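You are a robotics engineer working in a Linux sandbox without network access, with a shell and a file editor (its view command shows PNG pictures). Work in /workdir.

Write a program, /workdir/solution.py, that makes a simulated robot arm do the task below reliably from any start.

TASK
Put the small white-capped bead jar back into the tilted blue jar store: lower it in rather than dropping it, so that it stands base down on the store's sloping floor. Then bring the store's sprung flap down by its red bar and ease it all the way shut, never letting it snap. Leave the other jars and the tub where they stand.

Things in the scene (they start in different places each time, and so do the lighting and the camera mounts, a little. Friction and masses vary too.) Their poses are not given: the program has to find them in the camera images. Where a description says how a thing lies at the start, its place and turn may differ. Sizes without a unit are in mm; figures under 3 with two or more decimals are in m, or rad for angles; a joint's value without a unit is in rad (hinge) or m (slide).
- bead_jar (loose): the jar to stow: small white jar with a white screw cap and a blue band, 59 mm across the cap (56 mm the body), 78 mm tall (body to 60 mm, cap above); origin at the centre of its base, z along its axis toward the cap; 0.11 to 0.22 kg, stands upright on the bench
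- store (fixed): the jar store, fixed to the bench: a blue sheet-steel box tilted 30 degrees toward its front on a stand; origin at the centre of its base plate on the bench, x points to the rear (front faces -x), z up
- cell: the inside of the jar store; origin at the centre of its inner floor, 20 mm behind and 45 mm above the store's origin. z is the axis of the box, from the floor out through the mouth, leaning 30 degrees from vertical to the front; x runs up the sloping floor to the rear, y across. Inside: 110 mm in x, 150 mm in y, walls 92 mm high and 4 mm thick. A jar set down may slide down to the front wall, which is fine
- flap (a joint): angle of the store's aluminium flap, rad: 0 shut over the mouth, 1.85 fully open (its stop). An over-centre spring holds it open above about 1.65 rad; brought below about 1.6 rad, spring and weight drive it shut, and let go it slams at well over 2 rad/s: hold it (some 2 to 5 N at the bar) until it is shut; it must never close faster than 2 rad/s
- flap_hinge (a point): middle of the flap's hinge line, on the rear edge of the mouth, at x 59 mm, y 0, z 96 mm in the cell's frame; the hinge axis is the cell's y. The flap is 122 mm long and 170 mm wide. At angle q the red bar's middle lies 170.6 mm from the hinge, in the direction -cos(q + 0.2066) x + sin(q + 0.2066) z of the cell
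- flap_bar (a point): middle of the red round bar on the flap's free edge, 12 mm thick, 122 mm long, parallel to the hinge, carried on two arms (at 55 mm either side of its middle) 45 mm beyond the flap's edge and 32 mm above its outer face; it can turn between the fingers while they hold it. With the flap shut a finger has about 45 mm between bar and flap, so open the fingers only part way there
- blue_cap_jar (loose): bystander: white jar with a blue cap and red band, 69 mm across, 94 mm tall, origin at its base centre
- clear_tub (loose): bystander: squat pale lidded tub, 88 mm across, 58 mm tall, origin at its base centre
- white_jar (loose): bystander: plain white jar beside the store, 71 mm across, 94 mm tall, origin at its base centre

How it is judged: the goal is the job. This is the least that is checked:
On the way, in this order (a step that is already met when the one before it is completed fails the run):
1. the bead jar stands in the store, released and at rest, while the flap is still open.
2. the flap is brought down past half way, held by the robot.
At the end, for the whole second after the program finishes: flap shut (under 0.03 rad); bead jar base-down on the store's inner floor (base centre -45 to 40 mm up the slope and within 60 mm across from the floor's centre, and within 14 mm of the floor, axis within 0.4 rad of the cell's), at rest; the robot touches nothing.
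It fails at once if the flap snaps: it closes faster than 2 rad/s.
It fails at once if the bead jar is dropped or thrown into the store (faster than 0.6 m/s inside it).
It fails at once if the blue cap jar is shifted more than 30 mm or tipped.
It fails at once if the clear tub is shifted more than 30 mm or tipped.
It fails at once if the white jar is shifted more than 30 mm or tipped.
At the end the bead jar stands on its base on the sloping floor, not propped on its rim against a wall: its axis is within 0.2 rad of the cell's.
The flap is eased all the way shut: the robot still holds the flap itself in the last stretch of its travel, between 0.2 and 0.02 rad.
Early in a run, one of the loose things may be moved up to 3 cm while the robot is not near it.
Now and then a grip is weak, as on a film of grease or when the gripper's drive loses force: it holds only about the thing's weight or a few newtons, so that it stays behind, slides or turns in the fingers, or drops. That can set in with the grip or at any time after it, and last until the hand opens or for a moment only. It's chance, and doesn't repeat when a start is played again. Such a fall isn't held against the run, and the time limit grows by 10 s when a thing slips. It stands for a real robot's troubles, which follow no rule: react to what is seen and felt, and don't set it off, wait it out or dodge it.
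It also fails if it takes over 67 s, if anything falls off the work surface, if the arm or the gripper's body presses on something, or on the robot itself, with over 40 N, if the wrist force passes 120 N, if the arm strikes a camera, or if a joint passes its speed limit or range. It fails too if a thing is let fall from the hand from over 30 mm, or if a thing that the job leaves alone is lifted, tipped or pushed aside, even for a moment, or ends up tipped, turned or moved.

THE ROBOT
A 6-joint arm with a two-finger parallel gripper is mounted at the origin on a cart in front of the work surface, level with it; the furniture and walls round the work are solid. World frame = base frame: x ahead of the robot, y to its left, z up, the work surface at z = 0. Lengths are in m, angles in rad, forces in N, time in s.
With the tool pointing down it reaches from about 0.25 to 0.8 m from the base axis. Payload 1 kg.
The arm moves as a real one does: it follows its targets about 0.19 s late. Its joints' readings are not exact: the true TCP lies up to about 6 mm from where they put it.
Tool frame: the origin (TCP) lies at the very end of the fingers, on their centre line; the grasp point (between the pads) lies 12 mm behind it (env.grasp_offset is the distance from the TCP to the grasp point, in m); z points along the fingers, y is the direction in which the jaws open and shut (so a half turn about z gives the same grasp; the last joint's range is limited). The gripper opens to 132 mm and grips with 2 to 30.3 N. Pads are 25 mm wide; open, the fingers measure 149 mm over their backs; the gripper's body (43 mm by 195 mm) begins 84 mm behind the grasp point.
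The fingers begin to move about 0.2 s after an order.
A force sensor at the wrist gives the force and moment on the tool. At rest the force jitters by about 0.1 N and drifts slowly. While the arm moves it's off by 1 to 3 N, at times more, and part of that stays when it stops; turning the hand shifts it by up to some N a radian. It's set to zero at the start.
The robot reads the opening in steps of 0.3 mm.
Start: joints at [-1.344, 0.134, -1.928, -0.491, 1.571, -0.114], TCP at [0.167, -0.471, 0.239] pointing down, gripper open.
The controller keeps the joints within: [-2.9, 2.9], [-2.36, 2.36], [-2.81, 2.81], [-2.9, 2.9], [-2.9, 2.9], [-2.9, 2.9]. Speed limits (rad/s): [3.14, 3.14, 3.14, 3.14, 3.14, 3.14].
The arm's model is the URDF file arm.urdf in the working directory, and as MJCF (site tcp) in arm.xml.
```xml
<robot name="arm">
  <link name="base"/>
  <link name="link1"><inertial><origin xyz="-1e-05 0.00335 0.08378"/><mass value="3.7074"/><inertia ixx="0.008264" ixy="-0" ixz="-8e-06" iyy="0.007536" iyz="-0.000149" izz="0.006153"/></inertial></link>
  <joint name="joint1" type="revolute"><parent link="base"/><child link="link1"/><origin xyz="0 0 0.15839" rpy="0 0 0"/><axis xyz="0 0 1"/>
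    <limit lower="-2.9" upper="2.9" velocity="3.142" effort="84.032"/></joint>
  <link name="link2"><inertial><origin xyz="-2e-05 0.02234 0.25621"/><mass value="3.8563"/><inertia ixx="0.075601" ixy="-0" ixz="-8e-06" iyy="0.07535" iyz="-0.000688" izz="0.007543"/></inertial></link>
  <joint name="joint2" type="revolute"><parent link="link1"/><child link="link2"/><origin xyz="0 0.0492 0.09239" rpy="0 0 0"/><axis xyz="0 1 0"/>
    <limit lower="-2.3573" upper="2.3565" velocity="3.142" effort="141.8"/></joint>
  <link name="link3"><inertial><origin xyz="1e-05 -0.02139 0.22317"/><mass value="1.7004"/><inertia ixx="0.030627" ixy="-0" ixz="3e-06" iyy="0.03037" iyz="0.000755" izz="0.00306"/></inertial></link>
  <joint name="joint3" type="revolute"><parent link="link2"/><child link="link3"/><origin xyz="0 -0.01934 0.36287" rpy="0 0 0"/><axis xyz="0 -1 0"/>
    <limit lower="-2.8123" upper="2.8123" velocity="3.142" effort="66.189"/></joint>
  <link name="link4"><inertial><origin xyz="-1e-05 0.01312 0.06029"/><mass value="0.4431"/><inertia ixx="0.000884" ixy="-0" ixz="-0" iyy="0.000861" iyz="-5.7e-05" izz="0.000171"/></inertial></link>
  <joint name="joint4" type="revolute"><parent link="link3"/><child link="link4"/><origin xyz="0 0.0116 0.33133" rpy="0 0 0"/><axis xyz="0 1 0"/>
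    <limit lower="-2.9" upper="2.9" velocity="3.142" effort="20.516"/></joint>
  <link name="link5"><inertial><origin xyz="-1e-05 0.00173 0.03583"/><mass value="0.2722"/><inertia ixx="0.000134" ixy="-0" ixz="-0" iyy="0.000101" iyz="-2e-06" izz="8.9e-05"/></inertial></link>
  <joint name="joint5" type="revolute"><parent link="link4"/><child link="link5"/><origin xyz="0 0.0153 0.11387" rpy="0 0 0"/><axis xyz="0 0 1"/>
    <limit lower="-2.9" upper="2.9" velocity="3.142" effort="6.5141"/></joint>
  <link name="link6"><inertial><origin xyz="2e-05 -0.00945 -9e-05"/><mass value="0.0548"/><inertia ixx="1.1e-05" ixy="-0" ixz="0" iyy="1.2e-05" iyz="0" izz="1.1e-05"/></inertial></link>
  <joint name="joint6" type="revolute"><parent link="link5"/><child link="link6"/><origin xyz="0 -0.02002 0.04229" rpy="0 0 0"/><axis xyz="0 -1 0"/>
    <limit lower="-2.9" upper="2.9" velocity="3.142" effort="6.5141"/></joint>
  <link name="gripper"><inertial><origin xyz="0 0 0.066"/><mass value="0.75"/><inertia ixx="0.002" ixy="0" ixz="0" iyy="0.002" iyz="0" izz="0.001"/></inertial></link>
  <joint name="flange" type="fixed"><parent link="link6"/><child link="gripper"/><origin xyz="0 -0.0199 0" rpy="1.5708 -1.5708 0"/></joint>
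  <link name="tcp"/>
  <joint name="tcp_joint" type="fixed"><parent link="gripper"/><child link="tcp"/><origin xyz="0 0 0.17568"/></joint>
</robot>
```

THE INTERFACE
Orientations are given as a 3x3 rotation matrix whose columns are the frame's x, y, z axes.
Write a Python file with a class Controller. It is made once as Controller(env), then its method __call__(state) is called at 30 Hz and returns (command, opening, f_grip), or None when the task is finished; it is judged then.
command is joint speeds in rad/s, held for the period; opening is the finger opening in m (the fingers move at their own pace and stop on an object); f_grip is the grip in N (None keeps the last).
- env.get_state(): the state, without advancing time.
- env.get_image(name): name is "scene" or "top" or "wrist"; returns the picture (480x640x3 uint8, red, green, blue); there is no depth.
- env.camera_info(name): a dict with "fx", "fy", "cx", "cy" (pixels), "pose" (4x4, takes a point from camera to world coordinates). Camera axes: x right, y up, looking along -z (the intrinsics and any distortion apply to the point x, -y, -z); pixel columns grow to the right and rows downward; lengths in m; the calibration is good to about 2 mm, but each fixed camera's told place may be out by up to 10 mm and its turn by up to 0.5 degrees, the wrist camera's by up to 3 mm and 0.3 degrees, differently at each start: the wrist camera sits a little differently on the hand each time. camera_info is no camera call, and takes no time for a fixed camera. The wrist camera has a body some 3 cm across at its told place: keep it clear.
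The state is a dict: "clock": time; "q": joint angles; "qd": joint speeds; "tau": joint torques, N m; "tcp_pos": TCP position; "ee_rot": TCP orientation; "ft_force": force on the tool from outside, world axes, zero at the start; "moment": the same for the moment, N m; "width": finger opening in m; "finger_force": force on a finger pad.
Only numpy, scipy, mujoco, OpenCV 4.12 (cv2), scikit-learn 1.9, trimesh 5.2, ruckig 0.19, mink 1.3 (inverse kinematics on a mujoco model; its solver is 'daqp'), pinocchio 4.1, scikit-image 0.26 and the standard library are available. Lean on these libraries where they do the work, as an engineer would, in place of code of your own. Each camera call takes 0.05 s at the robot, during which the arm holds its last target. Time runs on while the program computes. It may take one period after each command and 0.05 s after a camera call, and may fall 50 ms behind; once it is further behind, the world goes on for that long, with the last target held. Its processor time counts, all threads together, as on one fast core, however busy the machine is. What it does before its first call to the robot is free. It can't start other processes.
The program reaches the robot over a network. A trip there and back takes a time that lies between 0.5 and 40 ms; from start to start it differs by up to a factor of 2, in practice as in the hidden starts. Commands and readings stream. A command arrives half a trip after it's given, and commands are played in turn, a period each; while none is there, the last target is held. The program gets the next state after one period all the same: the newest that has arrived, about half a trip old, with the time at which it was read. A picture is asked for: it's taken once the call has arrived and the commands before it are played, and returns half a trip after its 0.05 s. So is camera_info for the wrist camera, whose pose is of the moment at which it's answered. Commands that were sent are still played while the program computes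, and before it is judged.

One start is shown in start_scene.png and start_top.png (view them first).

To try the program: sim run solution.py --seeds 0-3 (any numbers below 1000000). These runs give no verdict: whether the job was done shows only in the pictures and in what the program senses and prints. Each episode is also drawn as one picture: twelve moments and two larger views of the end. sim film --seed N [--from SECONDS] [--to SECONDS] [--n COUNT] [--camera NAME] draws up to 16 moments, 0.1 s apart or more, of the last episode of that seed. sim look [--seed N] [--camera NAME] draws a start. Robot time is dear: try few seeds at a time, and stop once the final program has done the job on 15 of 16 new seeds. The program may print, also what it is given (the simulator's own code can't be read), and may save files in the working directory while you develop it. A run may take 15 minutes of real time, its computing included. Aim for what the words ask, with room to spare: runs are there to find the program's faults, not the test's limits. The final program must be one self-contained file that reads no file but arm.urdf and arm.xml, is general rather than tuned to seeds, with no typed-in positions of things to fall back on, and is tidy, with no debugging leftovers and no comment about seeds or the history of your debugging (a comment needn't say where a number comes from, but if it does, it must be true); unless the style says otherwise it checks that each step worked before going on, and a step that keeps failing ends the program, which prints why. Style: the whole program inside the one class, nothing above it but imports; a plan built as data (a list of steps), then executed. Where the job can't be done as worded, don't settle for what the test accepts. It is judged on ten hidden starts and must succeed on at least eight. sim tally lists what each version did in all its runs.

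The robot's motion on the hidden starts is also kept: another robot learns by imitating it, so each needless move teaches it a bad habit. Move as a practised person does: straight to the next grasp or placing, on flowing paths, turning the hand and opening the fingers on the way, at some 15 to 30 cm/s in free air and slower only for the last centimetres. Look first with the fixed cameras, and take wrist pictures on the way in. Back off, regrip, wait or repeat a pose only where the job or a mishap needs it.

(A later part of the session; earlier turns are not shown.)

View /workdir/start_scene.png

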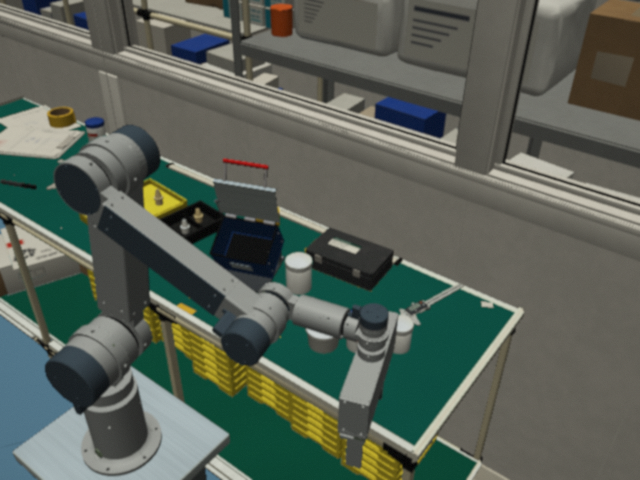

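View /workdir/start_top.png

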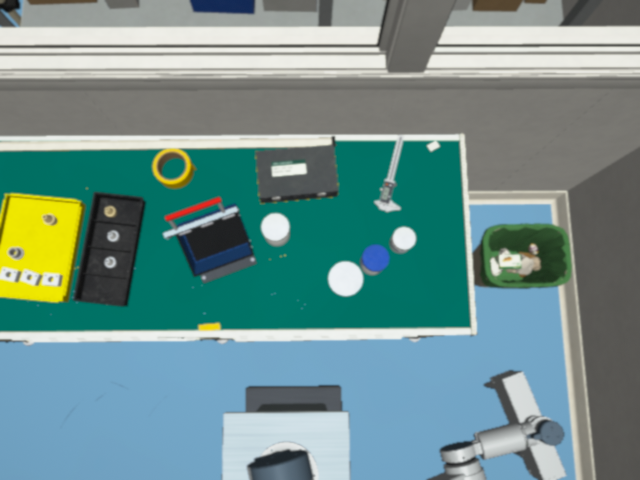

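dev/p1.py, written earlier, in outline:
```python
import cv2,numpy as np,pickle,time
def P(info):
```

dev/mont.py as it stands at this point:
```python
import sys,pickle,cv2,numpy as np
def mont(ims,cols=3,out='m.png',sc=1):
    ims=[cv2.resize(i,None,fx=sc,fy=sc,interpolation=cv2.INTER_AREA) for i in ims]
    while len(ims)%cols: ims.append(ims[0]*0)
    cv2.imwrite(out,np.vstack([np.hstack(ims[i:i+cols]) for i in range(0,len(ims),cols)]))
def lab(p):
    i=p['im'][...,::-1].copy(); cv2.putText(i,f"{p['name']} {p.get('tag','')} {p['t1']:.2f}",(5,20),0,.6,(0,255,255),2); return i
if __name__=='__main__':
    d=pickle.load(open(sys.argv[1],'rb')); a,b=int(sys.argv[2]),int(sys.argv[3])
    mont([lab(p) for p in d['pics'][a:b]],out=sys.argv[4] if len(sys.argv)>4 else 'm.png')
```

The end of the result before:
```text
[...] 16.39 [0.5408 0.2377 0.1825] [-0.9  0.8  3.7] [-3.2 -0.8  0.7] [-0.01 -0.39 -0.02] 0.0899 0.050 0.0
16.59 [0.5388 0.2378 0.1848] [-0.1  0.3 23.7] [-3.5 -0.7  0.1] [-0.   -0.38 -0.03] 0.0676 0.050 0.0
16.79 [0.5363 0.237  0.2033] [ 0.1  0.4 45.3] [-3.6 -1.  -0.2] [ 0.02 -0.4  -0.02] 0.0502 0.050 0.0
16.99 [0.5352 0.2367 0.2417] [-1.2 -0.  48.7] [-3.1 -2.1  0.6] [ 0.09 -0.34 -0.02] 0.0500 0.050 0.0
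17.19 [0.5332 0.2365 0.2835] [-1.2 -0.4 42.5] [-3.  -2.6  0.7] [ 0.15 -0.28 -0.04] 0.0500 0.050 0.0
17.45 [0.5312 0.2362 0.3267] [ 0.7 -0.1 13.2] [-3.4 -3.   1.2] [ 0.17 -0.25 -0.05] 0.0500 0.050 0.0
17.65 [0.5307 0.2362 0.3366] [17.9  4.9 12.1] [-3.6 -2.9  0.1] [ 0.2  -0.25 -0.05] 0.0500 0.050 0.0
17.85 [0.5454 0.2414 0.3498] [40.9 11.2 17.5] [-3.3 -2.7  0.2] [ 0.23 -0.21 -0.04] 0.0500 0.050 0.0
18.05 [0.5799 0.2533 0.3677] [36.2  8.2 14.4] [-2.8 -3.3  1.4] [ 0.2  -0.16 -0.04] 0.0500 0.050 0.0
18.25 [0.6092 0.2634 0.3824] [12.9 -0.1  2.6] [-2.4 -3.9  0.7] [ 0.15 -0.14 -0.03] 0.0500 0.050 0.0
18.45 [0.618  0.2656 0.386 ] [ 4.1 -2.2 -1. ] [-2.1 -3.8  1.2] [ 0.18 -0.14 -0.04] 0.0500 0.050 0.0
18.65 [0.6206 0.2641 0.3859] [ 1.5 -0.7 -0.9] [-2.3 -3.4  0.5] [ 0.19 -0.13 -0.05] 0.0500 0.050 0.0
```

```bash
cd /workdir; cat > dev/ov.py <<'E'
import pickle,numpy as np,cv2,sys
sys.path.insert(0,'dev')
from p1 import P,back
from mont import mont
from scipy.spatial.transform import Rotation
d=pickle.load(open('data/survey0.pkl','rb'))
yaw=d['yaw'];Rs=Rotation.from_euler('z',yaw).as_matrix();Rc=Rotation.from_euler('ZY',[yaw,-np.pi/6]).as_matrix();C=d['S']+Rs@[.02,0,.045]
def pr(Pm,p):
    w=p@Pm[:,:3].T+Pm[:,3];return w[:,:2]/w[:,2:]
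out=[]
for p in d['pics']:
    if p['name']=='wrist' and p['tag'] in('app2','app3'):
        for k in['info0','info']:
            m=(p['im'].min(2)>195).astype(np.uint8);m=cv2.morphologyEx(m,cv2.MORPH_OPEN,np.ones((9,9)))
            n,l,st,c=cv2.connectedComponentsWithStats(m)
            for i in range(1,n):
                if 5000<st[i,4]<9000:
                    v,u=np.nonzero(l==i);print(p['tag'],k,back(P(p[k]),np.c_[u,v],.078).mean(0))
    if p['name']=='wrist' and p['tag'] in('c2','c3','out','b1'):
        im=cv2.resize(p['im'][...,::-1],None,fx=1.5,fy=1.5)
        for k,col in[('info0',(0,255,255)),('info',(255,0,255))]:
            for a,b,z in[(.055,.075,0),(.055,.075,.092),(.059,.079,.092)]:
                q=np.array([[a,b,z],[-a,b,z],[-a,-b,z],[a,-b,z]])@Rc.T+C
                cv2.polylines(im,[(pr(P(p[k]),q)*1.5).round().astype(np.int32)],True,col,1)
            q=np.array([[.1387,y,.247] for y in(-.061,.061)])@Rc.T+C
            if p['tag']=='b1':cv2.polylines(im,[(pr(P(p[k]),q)*1.5).round().astype(np.int32)],True,col,1)
        out.append(im)
mont(out,2)
E
python dev/ov.py
cat > dev/ik.py <<'E'
import mink,mujoco,numpy as np
from scipy.spatial.transform import Rotation
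m=mujoco.MjModel.from_xml_path('arm.xml');c=mink.Configuration(m);t=mink.FrameTask('tcp','site',1.,.3)
def ik(p):
    c.update(np.array([0.3,.5,-2,-1,1.57,0]));R=Rotation.from_euler('ZYZ',np.array(p[3:])*[1,-1,1]).as_matrix()*[1,-1,-1]
    t.set_target(mink.SE3.from_rotation_and_translation(mink.SO3.from_matrix(R),np.array(p[:3])))
    for _ in range(60): c.integrate_inplace(mink.solve_ik(c,[t],1.,'daqp',damping=1e-2),1.)
    return c.q.round(2),c.data.xpos[4].round(3)
for bar,yaw in[((.633,.267),17),((.583,.162),37),((.606,.284),49),((.55,.15),17)]:
    y=np.radians(yaw);u=np.array([np.cos(y),np.sin(y)])
    for th in(20,30,40,50):
        a=np.radians(th);p=np.array(bar)+u*(-.156+.022*np.sin(a))
        print(bar,yaw,th,*ik([*p,.1044-.022*np.cos(a),y,a,np.pi/2]))
E
python dev/ik.py; sim film --seed 0 --from 13 --to 14 --n 1 --camera scene
```

View /workdir/m.png

```text
app2 info0 [ 0.39159642 -0.37189398]
app2 info0 [ 0.60850578 -0.26359425]
app2 info [ 0.40698163 -0.36403663]
app2 info [ 0.62226143 -0.2587162 ]
app3 info0 [ 0.61181602 -0.26184728]
app3 info [ 0.6118506  -0.26180565]
(0.633, 0.267) 17 20 [ 0.33  0.62 -2.2  -1.59  1.56 -1.54] [0.286 0.141 0.233]
(0.633, 0.267) 17 30 [ 0.33  0.73 -2.24 -1.93  1.56 -1.54] [0.268 0.135 0.194]
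(0.633, 0.267) 17 40 [ 0.33  0.87 -2.25 -2.25  1.55 -1.55] [0.257 0.132 0.152]
(0.633, 0.267) 17 50 [ 0.33  1.02 -2.21 -2.53  1.54 -1.55] [0.252 0.131 0.109]
(0.583, 0.162) 37 20 [-0.07  0.51 -2.4  -1.61  1.8  -2.26] [0.254 0.024 0.245]
(0.583, 0.162) 37 30 [-0.12  0.63 -2.45 -1.91  1.93 -2.27] [0.236 0.012 0.212]
(0.583, 0.162) 37 40 [-0.18  0.8  -2.47 -2.21  2.06 -2.26] [0.223 0.002 0.175]
(0.583, 0.162) 37 50 [-0.23  0.98 -2.44 -2.5   2.2  -2.23] [ 0.216 -0.008  0.134]
(0.606, 0.284) 49 20 [ 0.13  0.58 -2.19 -1.46  1.8  -2.27] [0.313 0.082 0.245]
(0.606, 0.284) 49 30 [ 0.08  0.67 -2.24 -1.73  1.93 -2.27] [0.298 0.066 0.212]
(0.606, 0.284) 49 40 [ 0.04  0.79 -2.26 -2.    2.06 -2.26] [0.287 0.052 0.175]
(0.606, 0.284) 49 50 [-0.01  0.94 -2.23 -2.26  2.19 -2.21] [0.283 0.04  0.133]
(0.55, 0.15) 17 20 [ 0.08  0.52 -2.57 -1.87  1.64 -1.77] [0.192 0.058 0.234]
(0.55, 0.15) 17 30 [ 0.06  0.73 -2.61 -2.29  1.69 -1.77] [0.173 0.052 0.196]
(0.55, 0.15) 17 40 [ 0.04  0.97 -2.6  -2.68  1.73 -1.77] [0.161 0.048 0.154]
(0.55, 0.15) 17 50 [ 0.02  1.11 -2.54 -2.9   1.78 -1.76] [0.164 0.045 0.122]
picture: /workdir/pics/part_0_0.png
```

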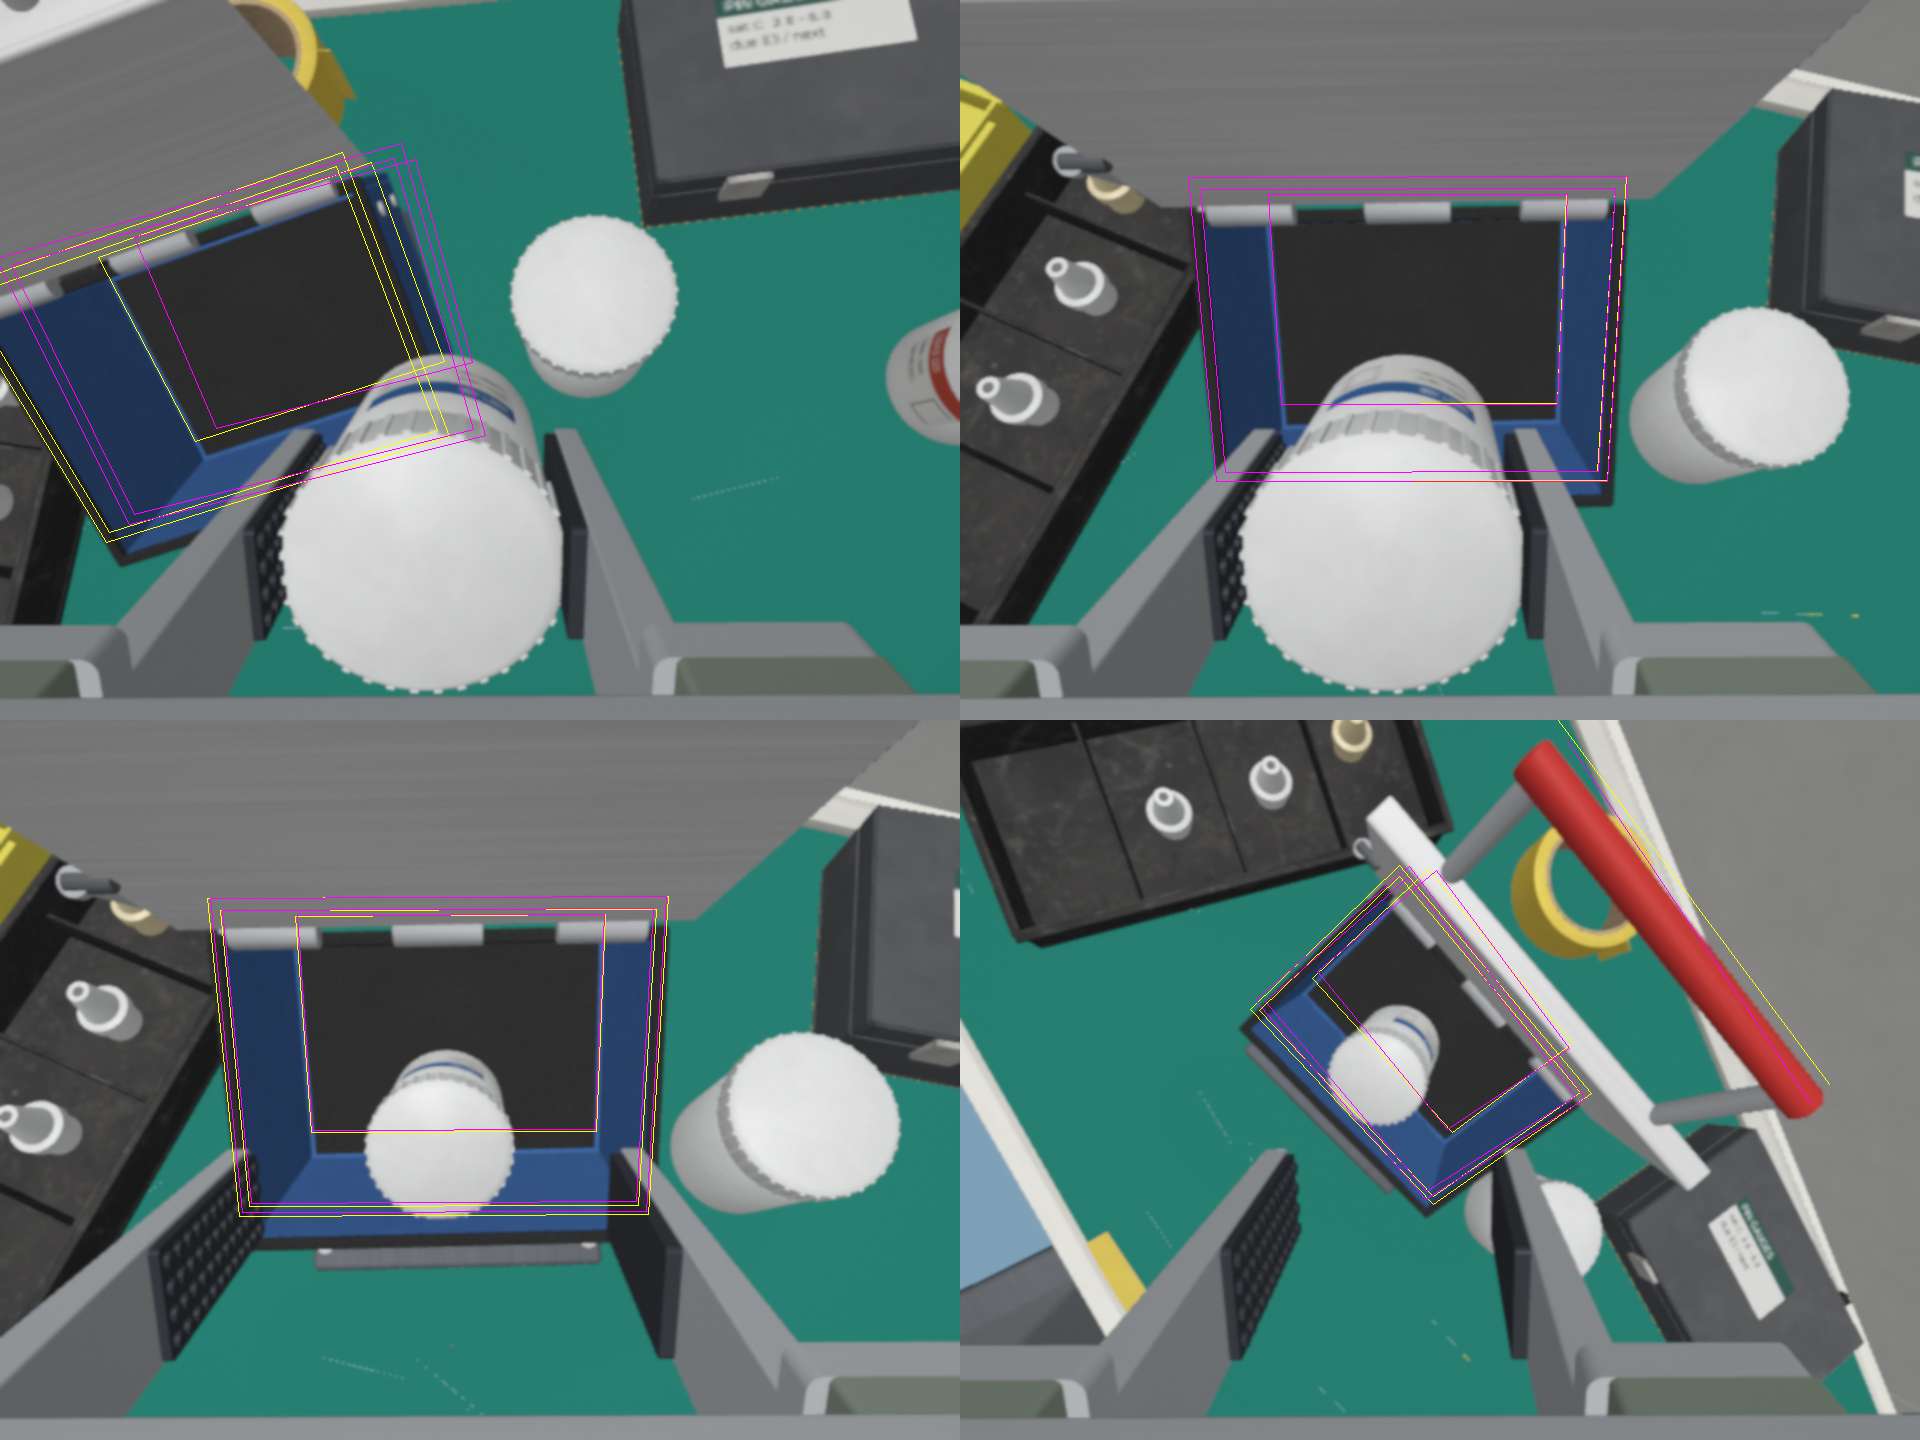

